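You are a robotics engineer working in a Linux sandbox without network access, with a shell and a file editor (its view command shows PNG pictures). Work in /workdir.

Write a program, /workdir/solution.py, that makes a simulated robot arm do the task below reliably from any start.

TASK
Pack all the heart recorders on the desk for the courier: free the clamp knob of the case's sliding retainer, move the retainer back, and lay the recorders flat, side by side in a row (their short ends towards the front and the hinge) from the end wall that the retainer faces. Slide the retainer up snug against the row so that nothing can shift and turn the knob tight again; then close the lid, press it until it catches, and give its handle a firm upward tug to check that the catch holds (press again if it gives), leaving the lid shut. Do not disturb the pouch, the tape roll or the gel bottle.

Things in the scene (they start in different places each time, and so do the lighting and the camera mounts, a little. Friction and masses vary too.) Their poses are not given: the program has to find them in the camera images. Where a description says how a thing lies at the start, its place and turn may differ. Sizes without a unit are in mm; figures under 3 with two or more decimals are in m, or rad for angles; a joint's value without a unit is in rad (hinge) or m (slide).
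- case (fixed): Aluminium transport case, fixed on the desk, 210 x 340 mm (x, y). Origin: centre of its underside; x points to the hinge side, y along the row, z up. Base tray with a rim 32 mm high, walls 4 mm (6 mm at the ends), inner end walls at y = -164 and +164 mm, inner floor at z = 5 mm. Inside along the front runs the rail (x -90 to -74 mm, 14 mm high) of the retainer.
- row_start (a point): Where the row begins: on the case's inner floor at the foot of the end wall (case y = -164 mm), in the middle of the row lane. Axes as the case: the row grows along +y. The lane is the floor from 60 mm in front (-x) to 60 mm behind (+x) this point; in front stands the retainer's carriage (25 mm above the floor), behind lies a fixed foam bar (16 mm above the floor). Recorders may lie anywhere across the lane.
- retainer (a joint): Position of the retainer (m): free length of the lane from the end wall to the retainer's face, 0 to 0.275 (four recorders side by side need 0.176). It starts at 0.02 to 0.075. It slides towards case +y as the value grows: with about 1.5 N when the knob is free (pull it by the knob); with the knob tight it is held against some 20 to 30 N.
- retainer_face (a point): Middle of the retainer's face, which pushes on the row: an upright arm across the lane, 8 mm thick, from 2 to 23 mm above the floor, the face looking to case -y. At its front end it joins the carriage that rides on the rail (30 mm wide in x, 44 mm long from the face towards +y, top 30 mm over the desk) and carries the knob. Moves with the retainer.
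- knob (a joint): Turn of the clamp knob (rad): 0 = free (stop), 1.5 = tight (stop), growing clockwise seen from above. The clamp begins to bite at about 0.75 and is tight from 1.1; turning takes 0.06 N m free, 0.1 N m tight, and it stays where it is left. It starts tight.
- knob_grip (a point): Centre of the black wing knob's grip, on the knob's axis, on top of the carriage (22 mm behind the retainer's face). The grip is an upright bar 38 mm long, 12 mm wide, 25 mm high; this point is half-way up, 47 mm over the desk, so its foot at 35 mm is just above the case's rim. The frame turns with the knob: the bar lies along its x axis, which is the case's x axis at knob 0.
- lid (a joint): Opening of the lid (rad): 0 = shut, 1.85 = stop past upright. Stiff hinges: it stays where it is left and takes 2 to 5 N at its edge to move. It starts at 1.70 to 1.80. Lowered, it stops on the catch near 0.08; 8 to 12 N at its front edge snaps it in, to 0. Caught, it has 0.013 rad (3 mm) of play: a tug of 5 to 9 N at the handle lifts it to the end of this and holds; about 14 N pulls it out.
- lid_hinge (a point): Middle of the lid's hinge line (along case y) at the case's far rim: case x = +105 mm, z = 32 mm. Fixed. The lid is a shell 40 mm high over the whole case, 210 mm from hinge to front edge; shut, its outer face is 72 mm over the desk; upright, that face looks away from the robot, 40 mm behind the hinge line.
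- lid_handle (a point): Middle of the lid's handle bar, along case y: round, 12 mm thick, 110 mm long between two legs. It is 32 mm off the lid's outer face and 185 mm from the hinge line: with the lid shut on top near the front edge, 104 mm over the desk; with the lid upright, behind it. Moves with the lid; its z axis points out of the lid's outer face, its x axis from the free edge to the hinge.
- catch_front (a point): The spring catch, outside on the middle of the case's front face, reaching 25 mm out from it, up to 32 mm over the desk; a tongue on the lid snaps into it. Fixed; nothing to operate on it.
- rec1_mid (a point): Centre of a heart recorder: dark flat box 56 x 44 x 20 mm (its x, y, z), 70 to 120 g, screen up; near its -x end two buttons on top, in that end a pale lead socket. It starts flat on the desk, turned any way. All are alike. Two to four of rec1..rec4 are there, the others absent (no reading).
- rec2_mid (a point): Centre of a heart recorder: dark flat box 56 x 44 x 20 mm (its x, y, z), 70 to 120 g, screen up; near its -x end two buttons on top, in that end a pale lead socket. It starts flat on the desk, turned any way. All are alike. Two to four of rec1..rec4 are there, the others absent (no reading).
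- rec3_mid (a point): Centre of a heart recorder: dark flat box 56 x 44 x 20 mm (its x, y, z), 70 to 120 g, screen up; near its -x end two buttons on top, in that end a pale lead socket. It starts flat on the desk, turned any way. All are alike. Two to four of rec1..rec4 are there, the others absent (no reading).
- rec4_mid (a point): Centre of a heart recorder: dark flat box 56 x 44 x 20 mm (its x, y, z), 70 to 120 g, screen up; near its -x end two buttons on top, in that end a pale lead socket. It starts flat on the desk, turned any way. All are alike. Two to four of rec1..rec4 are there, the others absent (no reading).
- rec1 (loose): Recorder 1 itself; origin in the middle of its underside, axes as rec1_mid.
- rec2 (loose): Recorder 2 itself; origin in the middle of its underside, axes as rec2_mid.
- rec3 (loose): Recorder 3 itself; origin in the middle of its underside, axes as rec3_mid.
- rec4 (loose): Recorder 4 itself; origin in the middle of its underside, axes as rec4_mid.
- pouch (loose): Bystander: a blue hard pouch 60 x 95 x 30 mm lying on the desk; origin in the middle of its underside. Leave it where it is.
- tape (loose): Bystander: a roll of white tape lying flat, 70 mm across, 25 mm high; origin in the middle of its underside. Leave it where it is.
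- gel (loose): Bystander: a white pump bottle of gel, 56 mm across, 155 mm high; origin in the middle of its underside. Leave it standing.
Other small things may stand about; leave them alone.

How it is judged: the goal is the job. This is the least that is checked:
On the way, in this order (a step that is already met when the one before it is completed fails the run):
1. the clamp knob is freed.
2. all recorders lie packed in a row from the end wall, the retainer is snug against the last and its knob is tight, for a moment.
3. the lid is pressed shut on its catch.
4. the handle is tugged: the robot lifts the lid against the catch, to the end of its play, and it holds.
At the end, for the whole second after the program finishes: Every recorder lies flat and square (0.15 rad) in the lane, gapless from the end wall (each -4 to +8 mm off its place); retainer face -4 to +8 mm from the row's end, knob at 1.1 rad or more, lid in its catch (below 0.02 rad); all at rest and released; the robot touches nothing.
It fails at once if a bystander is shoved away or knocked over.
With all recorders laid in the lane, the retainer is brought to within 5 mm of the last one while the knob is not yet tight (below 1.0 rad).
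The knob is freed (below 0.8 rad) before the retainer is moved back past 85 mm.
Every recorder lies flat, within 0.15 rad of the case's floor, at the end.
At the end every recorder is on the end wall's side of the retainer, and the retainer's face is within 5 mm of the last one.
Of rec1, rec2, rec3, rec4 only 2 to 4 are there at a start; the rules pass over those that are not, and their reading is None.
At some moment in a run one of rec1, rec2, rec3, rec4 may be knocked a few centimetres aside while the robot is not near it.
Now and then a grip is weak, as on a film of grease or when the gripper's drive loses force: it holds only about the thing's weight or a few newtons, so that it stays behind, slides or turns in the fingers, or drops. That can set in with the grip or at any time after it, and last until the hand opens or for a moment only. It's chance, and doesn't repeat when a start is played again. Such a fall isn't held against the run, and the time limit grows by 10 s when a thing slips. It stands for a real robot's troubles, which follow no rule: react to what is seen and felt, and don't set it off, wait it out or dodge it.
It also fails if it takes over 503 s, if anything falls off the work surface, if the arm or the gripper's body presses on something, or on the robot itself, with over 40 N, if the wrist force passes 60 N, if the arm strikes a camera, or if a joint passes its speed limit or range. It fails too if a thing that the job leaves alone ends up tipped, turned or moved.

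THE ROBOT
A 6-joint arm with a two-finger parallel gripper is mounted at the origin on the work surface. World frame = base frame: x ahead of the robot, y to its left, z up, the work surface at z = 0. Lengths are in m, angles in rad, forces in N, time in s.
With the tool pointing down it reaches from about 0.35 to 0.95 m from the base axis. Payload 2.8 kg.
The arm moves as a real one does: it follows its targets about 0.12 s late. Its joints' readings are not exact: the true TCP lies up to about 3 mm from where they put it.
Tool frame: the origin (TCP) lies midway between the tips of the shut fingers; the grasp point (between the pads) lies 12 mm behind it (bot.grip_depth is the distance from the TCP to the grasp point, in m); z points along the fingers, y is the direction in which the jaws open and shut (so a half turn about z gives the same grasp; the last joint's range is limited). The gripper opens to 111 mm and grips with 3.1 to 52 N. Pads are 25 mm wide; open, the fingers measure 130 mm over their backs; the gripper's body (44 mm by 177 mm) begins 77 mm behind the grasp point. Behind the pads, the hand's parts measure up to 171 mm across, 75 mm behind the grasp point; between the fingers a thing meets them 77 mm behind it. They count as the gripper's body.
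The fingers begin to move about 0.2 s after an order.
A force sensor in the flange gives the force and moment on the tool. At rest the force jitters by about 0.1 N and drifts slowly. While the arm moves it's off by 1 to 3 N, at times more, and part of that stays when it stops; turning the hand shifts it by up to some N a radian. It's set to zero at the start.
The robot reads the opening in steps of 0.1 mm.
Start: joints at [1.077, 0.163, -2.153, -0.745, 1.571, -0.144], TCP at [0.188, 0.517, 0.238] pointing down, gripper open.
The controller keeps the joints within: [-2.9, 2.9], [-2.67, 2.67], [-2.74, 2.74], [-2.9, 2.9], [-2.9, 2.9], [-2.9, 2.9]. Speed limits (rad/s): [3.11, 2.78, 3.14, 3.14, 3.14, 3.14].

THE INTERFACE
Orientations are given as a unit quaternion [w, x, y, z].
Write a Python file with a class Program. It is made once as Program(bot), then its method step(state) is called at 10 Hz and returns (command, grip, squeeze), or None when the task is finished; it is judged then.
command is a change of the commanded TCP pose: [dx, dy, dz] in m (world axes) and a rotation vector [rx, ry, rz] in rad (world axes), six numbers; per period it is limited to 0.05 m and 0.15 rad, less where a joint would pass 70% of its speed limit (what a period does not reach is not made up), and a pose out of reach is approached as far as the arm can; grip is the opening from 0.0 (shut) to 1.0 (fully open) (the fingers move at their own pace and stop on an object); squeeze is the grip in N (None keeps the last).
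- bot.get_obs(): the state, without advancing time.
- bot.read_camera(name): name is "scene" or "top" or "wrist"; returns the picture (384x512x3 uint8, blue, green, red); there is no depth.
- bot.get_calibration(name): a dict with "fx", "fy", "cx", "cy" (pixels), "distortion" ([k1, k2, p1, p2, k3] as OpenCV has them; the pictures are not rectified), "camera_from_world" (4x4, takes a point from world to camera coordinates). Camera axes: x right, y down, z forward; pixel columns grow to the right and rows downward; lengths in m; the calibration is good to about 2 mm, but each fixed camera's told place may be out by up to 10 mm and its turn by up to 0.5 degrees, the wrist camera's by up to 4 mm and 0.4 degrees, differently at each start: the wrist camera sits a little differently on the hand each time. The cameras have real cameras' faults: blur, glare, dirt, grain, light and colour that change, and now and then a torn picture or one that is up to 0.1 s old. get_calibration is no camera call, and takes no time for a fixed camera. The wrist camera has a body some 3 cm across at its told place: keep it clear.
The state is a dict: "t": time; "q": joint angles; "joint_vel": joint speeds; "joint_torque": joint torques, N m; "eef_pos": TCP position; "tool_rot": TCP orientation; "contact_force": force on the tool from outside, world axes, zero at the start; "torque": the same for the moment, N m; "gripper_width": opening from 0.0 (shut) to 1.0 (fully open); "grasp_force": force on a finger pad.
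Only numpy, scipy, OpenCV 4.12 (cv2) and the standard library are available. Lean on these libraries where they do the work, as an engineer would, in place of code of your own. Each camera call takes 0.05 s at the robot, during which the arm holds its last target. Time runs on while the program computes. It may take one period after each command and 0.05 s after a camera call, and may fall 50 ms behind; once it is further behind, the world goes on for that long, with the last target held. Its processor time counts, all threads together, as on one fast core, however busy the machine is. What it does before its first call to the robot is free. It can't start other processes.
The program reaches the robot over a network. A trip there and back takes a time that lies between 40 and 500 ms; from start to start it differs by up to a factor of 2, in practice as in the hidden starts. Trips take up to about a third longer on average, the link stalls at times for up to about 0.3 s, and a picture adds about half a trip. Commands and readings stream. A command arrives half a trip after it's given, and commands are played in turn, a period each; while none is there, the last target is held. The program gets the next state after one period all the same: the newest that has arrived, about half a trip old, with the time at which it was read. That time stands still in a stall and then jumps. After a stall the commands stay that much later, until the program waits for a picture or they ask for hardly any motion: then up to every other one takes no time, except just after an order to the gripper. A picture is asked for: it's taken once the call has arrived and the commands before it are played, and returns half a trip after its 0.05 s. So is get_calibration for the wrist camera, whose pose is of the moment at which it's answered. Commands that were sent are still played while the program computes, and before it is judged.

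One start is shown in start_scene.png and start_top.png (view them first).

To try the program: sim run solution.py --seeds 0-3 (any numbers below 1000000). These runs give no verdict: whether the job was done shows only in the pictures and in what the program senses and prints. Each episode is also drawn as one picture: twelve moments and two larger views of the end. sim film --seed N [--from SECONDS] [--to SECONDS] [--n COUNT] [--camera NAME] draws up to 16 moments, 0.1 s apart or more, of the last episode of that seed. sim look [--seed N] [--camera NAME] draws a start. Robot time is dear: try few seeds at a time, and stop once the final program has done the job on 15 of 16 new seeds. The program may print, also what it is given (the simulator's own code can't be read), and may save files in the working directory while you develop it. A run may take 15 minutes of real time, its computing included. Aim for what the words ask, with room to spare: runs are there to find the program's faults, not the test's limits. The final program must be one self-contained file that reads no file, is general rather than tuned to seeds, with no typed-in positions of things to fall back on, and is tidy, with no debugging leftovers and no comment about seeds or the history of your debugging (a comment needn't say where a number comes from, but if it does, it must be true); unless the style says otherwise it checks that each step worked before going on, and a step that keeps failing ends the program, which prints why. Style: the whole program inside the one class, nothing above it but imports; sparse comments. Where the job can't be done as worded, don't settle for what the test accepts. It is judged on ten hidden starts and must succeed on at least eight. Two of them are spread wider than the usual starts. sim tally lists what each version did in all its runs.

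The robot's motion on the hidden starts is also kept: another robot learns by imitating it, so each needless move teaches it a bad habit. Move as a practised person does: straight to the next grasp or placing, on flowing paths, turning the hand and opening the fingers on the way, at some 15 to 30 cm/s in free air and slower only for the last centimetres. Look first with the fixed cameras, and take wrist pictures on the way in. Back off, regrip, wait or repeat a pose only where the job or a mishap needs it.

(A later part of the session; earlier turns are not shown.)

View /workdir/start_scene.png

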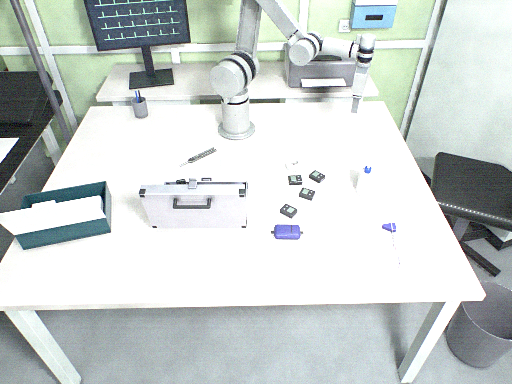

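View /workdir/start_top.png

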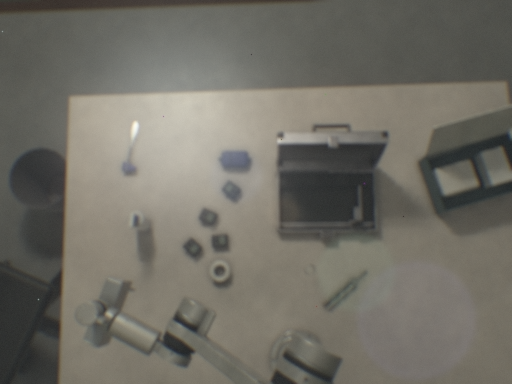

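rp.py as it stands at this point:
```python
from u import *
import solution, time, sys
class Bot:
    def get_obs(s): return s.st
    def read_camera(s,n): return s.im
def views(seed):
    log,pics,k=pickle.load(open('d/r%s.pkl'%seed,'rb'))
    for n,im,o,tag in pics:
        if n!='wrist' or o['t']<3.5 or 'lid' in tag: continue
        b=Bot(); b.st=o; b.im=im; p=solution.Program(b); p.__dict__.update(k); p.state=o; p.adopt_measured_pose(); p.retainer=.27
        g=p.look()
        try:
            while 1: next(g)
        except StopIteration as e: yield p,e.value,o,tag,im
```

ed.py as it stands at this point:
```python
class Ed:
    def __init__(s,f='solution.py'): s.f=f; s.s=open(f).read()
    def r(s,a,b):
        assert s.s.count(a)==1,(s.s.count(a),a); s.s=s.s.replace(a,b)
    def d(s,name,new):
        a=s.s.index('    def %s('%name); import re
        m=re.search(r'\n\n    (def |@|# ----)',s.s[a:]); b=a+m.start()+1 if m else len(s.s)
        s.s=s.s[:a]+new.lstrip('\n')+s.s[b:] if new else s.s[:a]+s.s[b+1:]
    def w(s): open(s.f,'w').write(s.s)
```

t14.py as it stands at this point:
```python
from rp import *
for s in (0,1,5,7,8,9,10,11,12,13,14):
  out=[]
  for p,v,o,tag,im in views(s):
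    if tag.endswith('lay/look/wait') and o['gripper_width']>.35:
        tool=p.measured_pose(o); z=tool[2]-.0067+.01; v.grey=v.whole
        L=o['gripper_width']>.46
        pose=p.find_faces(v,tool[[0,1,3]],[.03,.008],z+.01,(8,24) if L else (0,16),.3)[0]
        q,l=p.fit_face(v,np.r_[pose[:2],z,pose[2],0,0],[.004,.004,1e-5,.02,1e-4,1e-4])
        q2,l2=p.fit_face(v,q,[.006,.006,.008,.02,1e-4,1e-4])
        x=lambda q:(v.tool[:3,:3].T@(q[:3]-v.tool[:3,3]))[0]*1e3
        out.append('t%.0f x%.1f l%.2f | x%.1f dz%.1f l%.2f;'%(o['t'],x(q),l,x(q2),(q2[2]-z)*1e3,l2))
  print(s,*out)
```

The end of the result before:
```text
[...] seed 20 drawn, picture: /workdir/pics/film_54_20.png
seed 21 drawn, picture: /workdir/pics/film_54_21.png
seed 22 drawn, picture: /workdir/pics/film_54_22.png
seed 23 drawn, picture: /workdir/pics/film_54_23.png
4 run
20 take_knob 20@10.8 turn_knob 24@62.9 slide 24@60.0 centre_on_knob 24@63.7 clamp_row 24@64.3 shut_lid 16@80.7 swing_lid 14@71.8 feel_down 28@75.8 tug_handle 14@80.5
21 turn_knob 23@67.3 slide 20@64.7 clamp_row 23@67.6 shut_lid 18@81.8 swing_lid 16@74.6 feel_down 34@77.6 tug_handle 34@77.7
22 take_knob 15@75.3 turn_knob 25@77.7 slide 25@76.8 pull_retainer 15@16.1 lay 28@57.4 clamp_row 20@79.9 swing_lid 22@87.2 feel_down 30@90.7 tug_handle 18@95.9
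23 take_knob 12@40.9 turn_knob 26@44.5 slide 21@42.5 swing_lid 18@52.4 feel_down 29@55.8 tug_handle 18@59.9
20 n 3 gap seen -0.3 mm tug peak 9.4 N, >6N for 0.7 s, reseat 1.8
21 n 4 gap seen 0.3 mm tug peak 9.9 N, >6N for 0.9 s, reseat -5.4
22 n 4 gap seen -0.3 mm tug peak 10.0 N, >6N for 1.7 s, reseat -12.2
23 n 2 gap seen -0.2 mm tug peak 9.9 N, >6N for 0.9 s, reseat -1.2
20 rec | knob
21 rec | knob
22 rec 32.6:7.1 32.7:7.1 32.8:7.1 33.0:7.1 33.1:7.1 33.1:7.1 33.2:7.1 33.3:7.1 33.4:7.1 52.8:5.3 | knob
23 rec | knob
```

```bash
cd /workdir && cp d/a.png d/rows.png; cat > t15.py <<'E'
from rp import *
I=[]
for s in (0,1,7,8,9,10,11,12,13,14,20,21,22,23):
  for p,v,o,tag,im in views(s):
    if 'inspect' not in tag: continue
    p.case_fixed=True; p.refine_case(v)
    for pose in p.find_faces(v,p.case,[.09,.16],.023,range(32),.62):
        z=p.support(pose)+.01
        lv,ll=p.fit_face(v,np.r_[pose[:2],z,pose[2],0,0],[.004,.004,1e-5,.2,1e-4,1e-4])
        if not .70<ll<.9: continue
        F=[p.fit_face(v,np.r_[lv[:4],t],[.015,.015,.015,.2,.4,.4]) for t in ((0,0),(.4,0),(-.4,0),(0,.4),(0,-.4))]
        q,l=max(F,key=lambda f:f[1])
        print(s,'%.0f'%o['t'],p.relative(p.case,lv[:2]),'%.2f %.2f %.2f'%(ll,F[0][1],l),'lift %.3f'%(q[2]-z),q[4:])
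        g=p.place(lv[[0,1,3]],p.grid(np.arange(-.04,.04,.0005),np.arange(-.04,.04,.0005)))+[0,0,z+.01]
        a=cv2.remap(im,p.project(v,g).astype('f4'),None,cv2.INTER_CUBIC); cv2.putText(a,'%d %.2f'%(s,l),(5,20),0,.6,(0,255,255),1); I.append(a)
while len(I)%8: I.append(I[0]*0)
cv2.imwrite('d/a.png',np.vstack([np.hstack(I[i:i+8]) for i in range(0,len(I),8)]))
E
python3 t15.py
```

View /workdir/d/a.png

View /workdir/d/rows.png

```text
7 63 [0.0662 0.1559] 0.78 0.79 0.80 lift 0.027 [-0.3926  0.195 ]
8 52 [0.0891 0.088 ] 0.72 0.73 0.73 lift 0.007 [0.1983 0.177 ]
12 58 [ 0.0212 -0.132 ] 0.81 0.86 0.87 lift -0.012 [0.0283 0.0281]
12 58 [ 0.0436 -0.0738] 0.73 0.72 0.72 lift 0.017 [0.0605 0.0912]
12 65 [ 0.0211 -0.1319] 0.79 0.86 0.86 lift -0.013 [0.0347 0.0247]
12 65 [ 0.0433 -0.0729] 0.74 0.74 0.74 lift -0.000 [-0.0114 -0.0647]
12 65 [0.0663 0.1564] 0.70 0.65 0.71 lift 0.007 [ 0.1195 -0.1429]
12 66 [ 0.021 -0.132] 0.81 0.84 0.84 lift -0.011 [0.0262 0.0247]
12 66 [ 0.0433 -0.0735] 0.76 0.74 0.76 lift 0.018 [0.0227 0.1859]
12 66 [0.0716 0.1562] 0.70 0.78 0.78 lift 0.030 [-0.1756  0.1866]
12 85 [ 0.0427 -0.0889] 0.73 0.69 0.69 lift 0.016 [-0.0137  0.0947]
20 53 [0.0037 0.0475] 0.79 0.78 0.80 lift 0.027 [ 0.0584 -0.44  ]
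21 60 [0.0709 0.156 ] 0.76 0.82 0.82 lift 0.021 [-0.2839  0.1814]
22 72 [0.0661 0.1552] 0.79 0.79 0.80 lift 0.005 [-0.036   0.0551]
```

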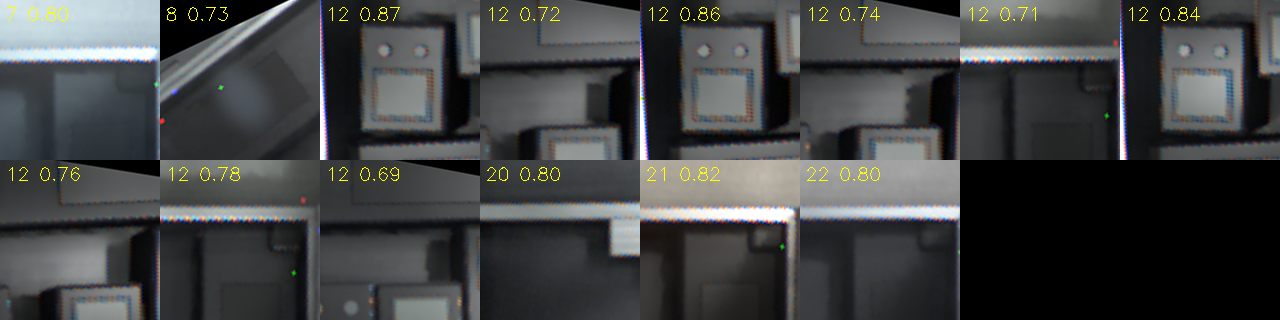

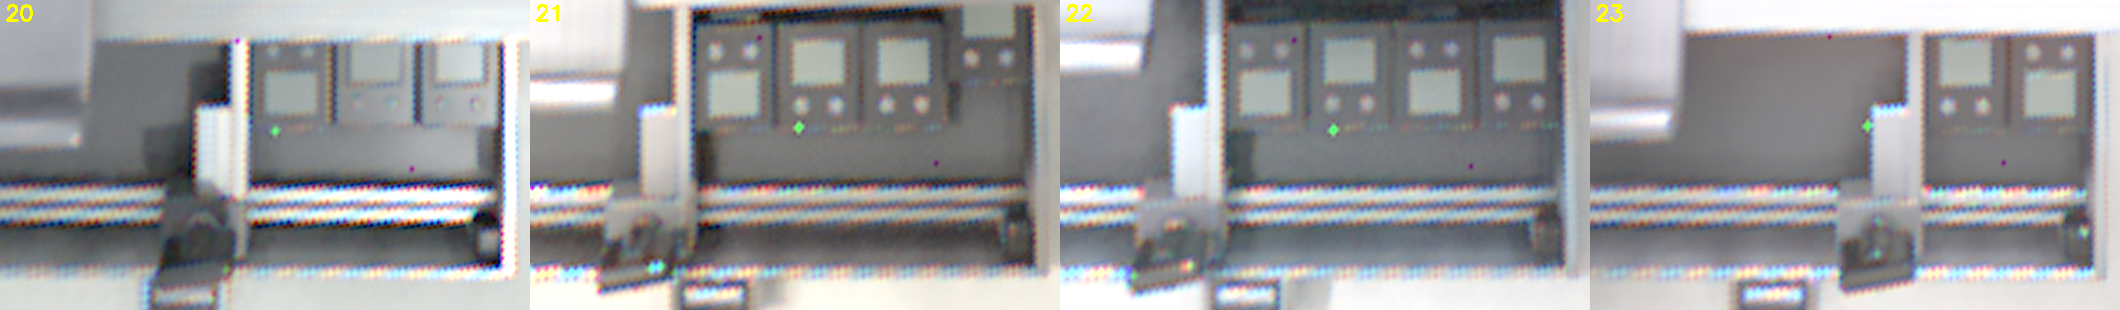

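```bash
cd /workdir && cat > t16.py <<'E'
from rp import *
R=[]
def btn(p,v,q):
    tp=lambda x:p.project(v,x@Rot.from_euler('ZYX',q[3:]).as_matrix().T+q[:3]); o=np.arange(-18,19)*p.FINE
    f=p.sample(v.grey,tp(p.grid(o,o)+[0,0,.01])); m=(p.directions(f)*p.faces[0]).sum(-1); n=np.linalg.norm(p.faces[0],axis=-1)
    return m[:13].sum()/n[:13].sum(), n[:13].sum()
for s in (0,1,5,7,8,9,10,11,12,13,14,20,21,22,23):
  for p,v,o,tag,im in views(s):
    for pose in p.find_faces(v,np.r_[o['eef_pos'][:2],p.case[2]],[.12,.2],.023,range(32),.62):
        z=p.support(pose)+.01
        lv,ll=p.fit_face(v,np.r_[pose[:2],z,pose[2],0,0],[.004,.004,1e-5,.2,1e-4,1e-4])
        if ll<.7: continue
        q,l=max([(lv,ll)]+[p.fit_face(v,np.r_[lv[:4],t],[.015,.015,.015,.2,.4,.4]) for t in (((0,0),(.4,0),(-.4,0),(0,.4),(0,-.4)) if ll<.9 else ())],key=lambda f:f[1])
        b,w=btn(p,v,q); R.append((l,b))
        if l<.94 or b<.88: print(s,'%.0f'%o['t'],p.relative(p.case,lv[:2]).round(3),'%.2f b %.2f'%(l,b))
print(len(R),w)
E
python3 t16.py
```

```text
0 22 [ 0.001 -0.078] 0.72 b 0.51
0 36 [ 0.048 -0.144] 0.73 b 0.61
0 42 [-0.21   0.628] 0.95 b 0.88
1 50 [-0.013 -0.081] 0.95 b 0.86
5 7 [-0.048 -0.126] 0.73 b 0.48
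5 38 [-0.007 -0.138] 0.80 b 0.98
5 39 [-0.008 -0.137] 0.79 b 0.98
5 48 [ 0.04  -0.097] 0.79 b 0.67
5 53 [-0.043  0.044] 0.71 b 0.66
7 35 [ 0.001 -0.03 ] 0.73 b 0.34
7 59 [-0.     0.061] 0.72 b 0.37
8 40 [-0.093  0.584] 0.85 b 0.52
8 48 [-0.045 -0.134] 0.72 b 0.67
10 9 [-0.032 -0.154] 0.71 b 0.64
11 17 [-0.058  0.555] 0.76 b 0.20
11 57 [-0.018  0.03 ] 0.71 b 0.37
12 17 [-0.066  0.519] 0.83 b 0.98
12 35 [ 0.065 -0.155] 0.79 b 0.62
12 43 [-0.    -0.046] 0.75 b 0.55
12 54 [0.064 0.157] 0.80 b 0.63
12 58 [ 0.038 -0.071] 0.73 b 0.36
12 62 [-0.006 -0.082] 0.83 b 0.44
12 65 [-0.029 -0.104] 0.73 b 0.44
12 66 [-0.009 -0.082] 0.93 b 0.94
12 85 [ 0.023 -0.142] 0.93 b 0.88
13 35 [0.064 0.155] 0.77 b 0.54
13 45 [-0.059 -0.14 ] 0.76 b 0.64
14 7 [-0.041 -0.095] 0.70 b 0.53
14 23 [-0.018 -0.078] 0.72 b 0.24
20 25 [-0.    -0.091] 0.77 b 0.48
20 48 [-0.045 -0.133] 0.73 b 0.69
20 48 [-0.018 -0.001] 0.71 b 0.38
20 53 [-0.001  0.048] 0.79 b 0.62
22 36 [-0.065  0.57 ] 0.72 b 0.99
22 56 [-0.     0.015] 0.73 b 0.39
188 0.28234088
```

```bash
cd /workdir && python3 - <<'E'
from ed import Ed
e=Ed()
e.r('''        return q, float((self.directions(face) * self.faces[0]).sum())
''','''        match = (self.directions(face) * self.faces[0]).sum((1, 2))
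        # Many things in the case look like the screen; the buttons must show too.
        side = offsets < -0.008
        buttons = match[side].sum() / np.linalg.norm(self.faces[0][side], axis=-1).sum()
        return q, min(match.sum(), buttons + 0.12)
''')
e.w()
E
python3 t15.py | tail -8; python3 t14.py | tail -4; md5sum solution.py; sim run solution.py --seeds 100-107
```

```text
12 58 [ 0.0212 -0.132 ] 0.81 0.74 0.76 lift -0.012 [0.0283 0.0281]
12 65 [ 0.0211 -0.1319] 0.79 0.73 0.73 lift -0.013 [0.0347 0.0247]
12 65 [0.0663 0.1564] 0.70 0.65 0.71 lift 0.007 [ 0.1195 -0.1429]
12 66 [ 0.021 -0.132] 0.73 0.63 0.63 lift -0.011 [0.0262 0.0247]
12 66 [0.0716 0.1562] 0.70 0.76 0.76 lift 0.031 [-0.1832  0.1988]
20 53 [0.0037 0.0475] 0.72 0.74 0.74 lift 0.027 [0.0436 0.3045]
21 60 [0.0709 0.156 ] 0.74 0.74 0.74 lift 0.018 [-0.2669  0.1917]
22 72 [0.0661 0.1552] 0.73 0.73 0.73 lift 0.002 [ 0.0577 -0.0077]
11 t23 x0.1 l0.96 | x1.7 dz3.5 l0.97; t45 x0.6 l0.97 | x2.5 dz3.8 l0.97; t57 x0.7 l0.96 | x1.4 dz1.7 l0.96;
12 t23 x0.1 l0.98 | x1.4 dz3.0 l0.99; t43 x-0.6 l0.99 | x1.1 dz3.5 l0.99; t54 x1.6 l0.93 | x2.9 dz3.1 l0.93;
13 t22 x-0.0 l0.96 | x1.8 dz3.9 l0.96; t45 x-1.1 l0.92 | x-1.3 dz-0.3 l0.92;
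14 t23 x1.3 l0.97 | x0.0 dz-2.8 l0.97;
46477223d44b8733fcefe2474c104ebc  solution.py
seed 100: ran (85.66 s, 1.6 s of it while the program computed)
  peaks (forces smoothed over 0.04 s; joint_speed as a share of its limit): {'wrist_N': 39.6, 'joint_speed': 0.53}
  printed:
    4 recorders clamped, the retainer at 175 mm.
    The catch held a tug of 10.1 N.
    Done: recorders packed and clamped, lid caught and tugged.
seed 101: ran (72.3 s, 1.43 s of it while the program computed)
  peaks (forces smoothed over 0.04 s; joint_speed as a share of its limit): {'wrist_N': 29.75, 'joint_speed': 0.52}
  printed:
    3 recorders clamped, the retainer at 132 mm.
    The catch held a tug of 8.1 N.
    Done: recorders packed and clamped, lid caught and tugged.
seed 102: ran (72.69 s, 1.49 s of it while the program computed)
  peaks (forces smoothed over 0.04 s; joint_speed as a share of its limit): {'wrist_N': 30.52, 'joint_speed': 0.55}
  printed:
    2 recorders clamped, the retainer at 87 mm.
    The catch held a tug of 10.0 N.
    Done: recorders packed and clamped, lid caught and tugged.
seed 103: ran (66.75 s, 1.05 s of it while the program computed)
  peaks (forces smoothed over 0.04 s; joint_speed as a share of its limit): {'wrist_N': 27.19, 'joint_speed': 0.44}
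  printed:
    2 recorders clamped, the retainer at 86 mm.
    The catch held a tug of 8.7 N.
    Done: recorders packed and clamped, lid caught and tugged.
seed 104: ran (88.09 s, 1.58 s of it while the program computed)
  peaks (forces smoothed over 0.04 s; joint_speed as a share of its limit): {'wrist_N': 31.93, 'joint_speed': 0.53}
  printed:
    4 recorders clamped, the retainer at 176 mm.
    The catch held a tug of 9.3 N.
    Done: recorders packed and clamped, lid caught and tugged.
seed 105: ran (95.16 s, 1.91 s of it while the program computed)
  peaks (forces smoothed over 0.04 s; joint_speed as a share of its limit): {'wrist_N': 34.42, 'joint_speed': 0.5}
  printed:
    A recorder slipped out of the fingers.
    4 recorders clamped, the retainer at 174 mm.
    The catch held a tug of 7.9 N.
    Done: recorders packed and clamped, lid caught and tugged.
seed 106: ran (72.93 s, 1.63 s of it while the program computed)
  peaks (forces smoothed over 0.04 s; joint_speed as a share of its limit): {'wrist_N': 24.05, 'joint_speed': 0.55}
  printed:
    2 recorders clamped, the retainer at 86 mm.
    The catch held a tug of 9.8 N.
    Done: recorders packed and clamped, lid caught and tugged.
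seed 107: ran (82.35 s, 1.46 s of it while the program computed)
  peaks (forces smoothed over 0.04 s; joint_speed as a share of its limit): {'wrist_N': 34.62, 'joint_speed': 0.51}
  printed:
    3 recorders clamped, the retainer at 131 mm.
    The catch held a tug of 7.7 N.
    Done: recorders packed and clamped, lid caught and tugged.
seed 100 drawn, picture: /workdir/pics/film_62_100.png
seed 101 drawn, picture: /workdir/pics/film_62_101.png
seed 102 drawn, picture: /workdir/pics/film_62_102.png
seed 103 drawn, picture: /workdir/pics/film_62_103.png
seed 104 drawn, picture: /workdir/pics/film_62_104.png
seed 105 drawn, picture: /workdir/pics/film_62_105.png
seed 106 drawn, picture: /workdir/pics/film_62_106.png
seed 107 drawn, picture: /workdir/pics/film_62_107.png
8 run
```

```bash
cd /workdir && cat > sheet.py <<'E'
import sys,subprocess,cv2,numpy as np,glob,os
rows=[]
for a in sys.argv[1:]:
    s,T=a.split(':'); T=float(T)
    f=max(glob.glob('pics/film_*_%s.png'%s),key=os.path.getmtime); e=cv2.imread(f)[675:]
    o=subprocess.run('sim film --seed %s --from %.1f --to %.1f --n 3 --camera wrist'%(s,T-21,T-15.5),shell=True,capture_output=True,text=True).stdout.split()[-1]
    w=cv2.imread(o); w=cv2.resize(w,(int(w.shape[1]*240/w.shape[0]),240)); e=cv2.resize(e,(640,240))
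    r=np.hstack([w,e]); cv2.putText(r,s,(5,230),0,.8,(0,255,255),2); rows.append(r)
cv2.imwrite('d/a.png',np.vstack(rows))
E
python3 sheet.py 100:85.7 101:72.3 102:72.7 103:66.8 104:88.1 105:95.2 106:72.9 107:82.4
```

View /workdir/d/a.png

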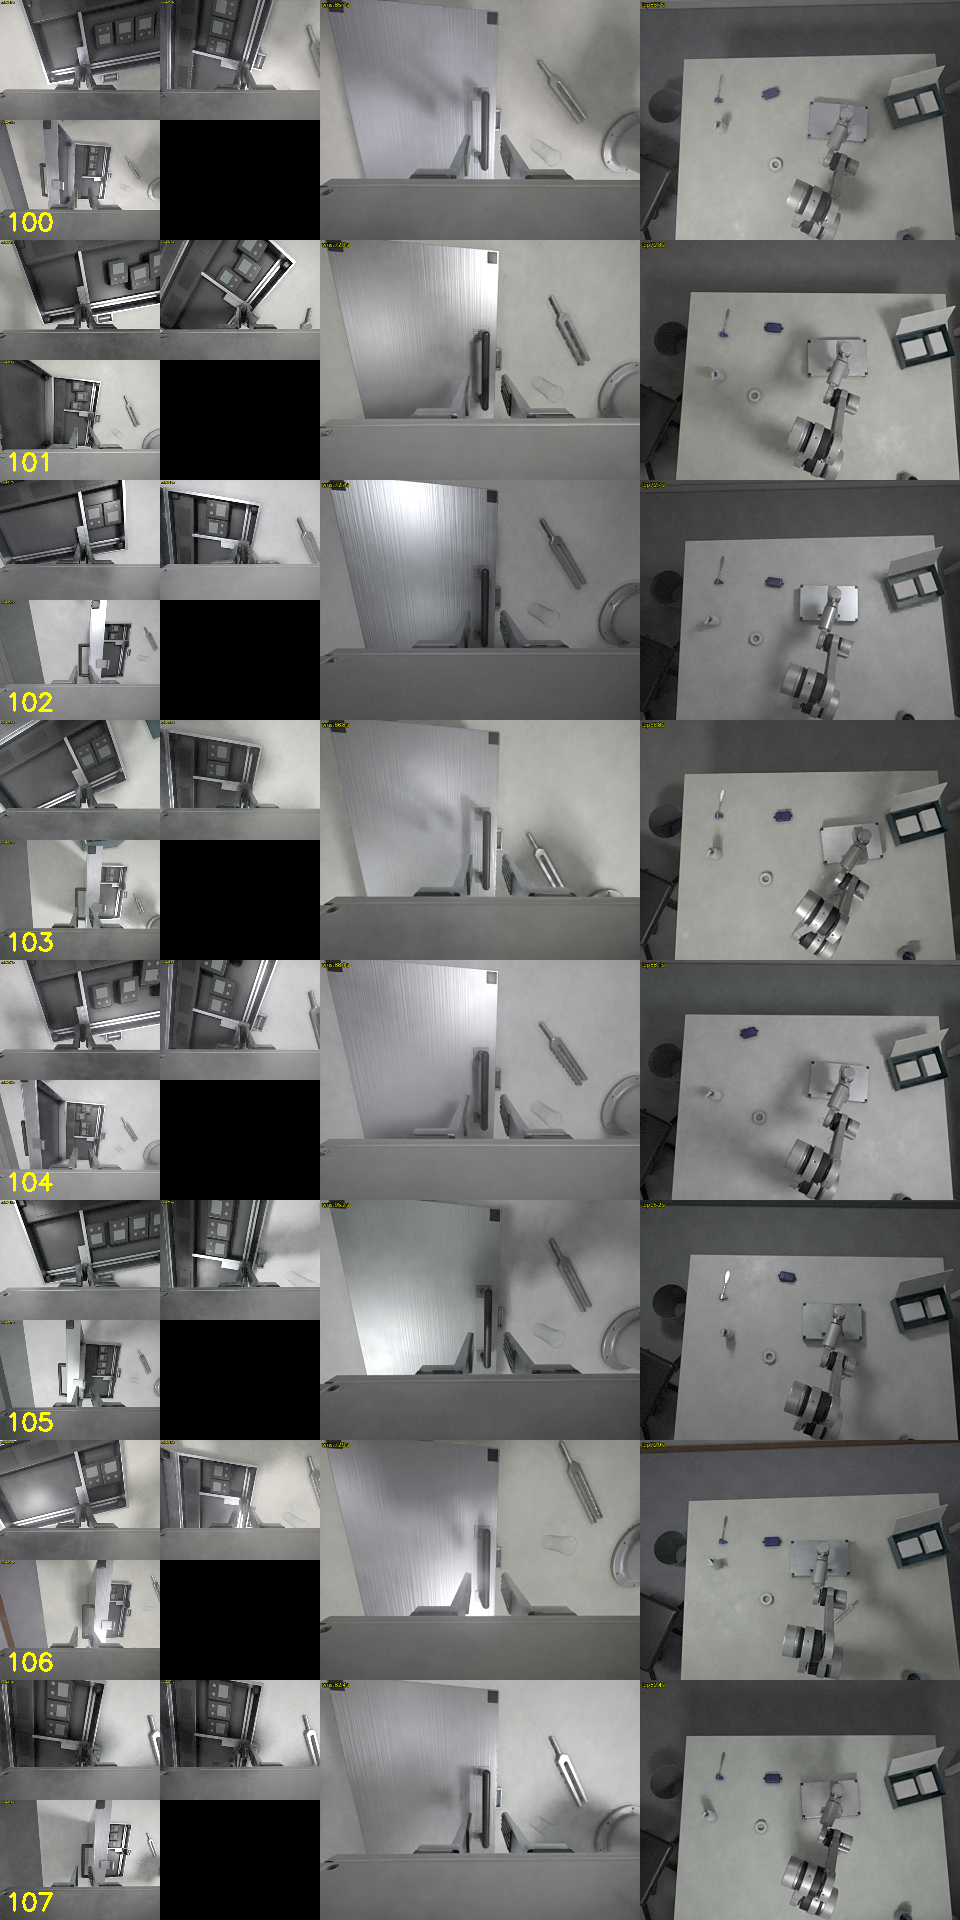

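```bash
cd /workdir && sim run solution.py --seeds 108-115 | tee d/out2.txt | grep -v drawn; python3 sheet.py $(awk '/^seed [0-9]+: /{gsub(/[:(]/,"");printf "%s:%s ",$2,($3=="ran"?$4:$5)}' d/out2.txt); sim tally | tail -5
```

View /workdir/d/a.png

```text
seed 108: ran (65.86 s, 1.11 s of it while the program computed)
  peaks (forces smoothed over 0.04 s; joint_speed as a share of its limit): {'wrist_N': 32.39, 'joint_speed': 0.52}
  printed:
    2 recorders clamped, the retainer at 86 mm.
    The catch held a tug of 8.6 N.
    Done: recorders packed and clamped, lid caught and tugged.
seed 109: ran (92.24 s, 1.68 s of it while the program computed)
  peaks (forces smoothed over 0.04 s; joint_speed as a share of its limit): {'wrist_N': 35.96, 'joint_speed': 0.5}
  printed:
    4 recorders clamped, the retainer at 175 mm.
    The catch held a tug of 9.7 N.
    Done: recorders packed and clamped, lid caught and tugged.
seed 110: ran (4.35 s, 0.47 s of it while the program computed)
  peaks (forces smoothed over 0.04 s; joint_speed as a share of its limit): {'wrist_N': 0.03, 'joint_speed': 0.0}
  printed:
    Stopped: no recorder is to be seen on the desk
seed 111: ran (81.79 s, 1.44 s of it while the program computed)
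  peaks (forces smoothed over 0.04 s; joint_speed as a share of its limit): {'wrist_N': 27.09, 'joint_speed': 0.44}
  printed:
    3 recorders clamped, the retainer at 131 mm.
    The catch held a tug of 7.9 N.
    Done: recorders packed and clamped, lid caught and tugged.
seed 112: ran (83.04 s, 1.37 s of it while the program computed)
  peaks (forces smoothed over 0.04 s; joint_speed as a share of its limit): {'wrist_N': 38.28, 'joint_speed': 0.54}
  printed:
    3 recorders clamped, the retainer at 130 mm.
    The catch held a tug of 9.5 N.
    Done: recorders packed and clamped, lid caught and tugged.
seed 113: ran (77.41 s, 1.26 s of it while the program computed)
  peaks (forces smoothed over 0.04 s; joint_speed as a share of its limit): {'wrist_N': 34.01, 'joint_speed': 0.48}
  printed:
    3 recorders clamped, the retainer at 131 mm.
    The catch held a tug of 9.4 N.
    Done: recorders packed and clamped, lid caught and tugged.
seed 114: ran (89.39 s, 1.71 s of it while the program computed)
  peaks (forces smoothed over 0.04 s; joint_speed as a share of its limit): {'wrist_N': 31.56, 'joint_speed': 0.46}
  printed:
    4 recorders clamped, the retainer at 174 mm.
    The catch held a tug of 8.4 N.
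    Done: recorders packed and clamped, lid caught and tugged.
seed 115: ran (85.39 s, 1.41 s of it while the program computed)
  peaks (forces smoothed over 0.04 s; joint_speed as a share of its limit): {'wrist_N': 30.92, 'joint_speed': 0.45}
  printed:
    3 recorders clamped, the retainer at 130 mm.
    The catch held a tug of 7.7 N.
    Done: recorders packed and clamped, lid caught and tugged.
8 run
version 9, dev.py: 4 runs, on seeds 7-10; peak wrist force 42 N, highest fall 0 mm, largest shift of a thing to be left alone 0 mm
version 10, dev.py: 4 runs, on seeds 11-14; peak wrist force 62 N, highest fall 62 mm, largest shift of a thing to be left alone 0 mm
version 11, dev.py: 4 runs, on seeds 11-14; peak wrist force 32 N, highest fall 40 mm, largest shift of a thing to be left alone 0 mm
version 12, dev.py: 4 runs, on seeds 20-23; peak wrist force 34 N, highest fall 0 mm, largest shift of a thing to be left alone 0 mm
version 13, solution.py as it stands: 16 runs, on seeds 100-115; peak wrist force 40 N, highest fall 2 mm, largest shift of a thing to be left alone 0 mm
Traceback (most recent call last):
  File "/workdir/sheet.py", line 5, in <module>
    f=max(glob.glob('pics/film_*_%s.png'%s),key=os.path.getmtime); e=cv2.imread(f)[675:]
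ValueError: max() iterable argument is empty
```

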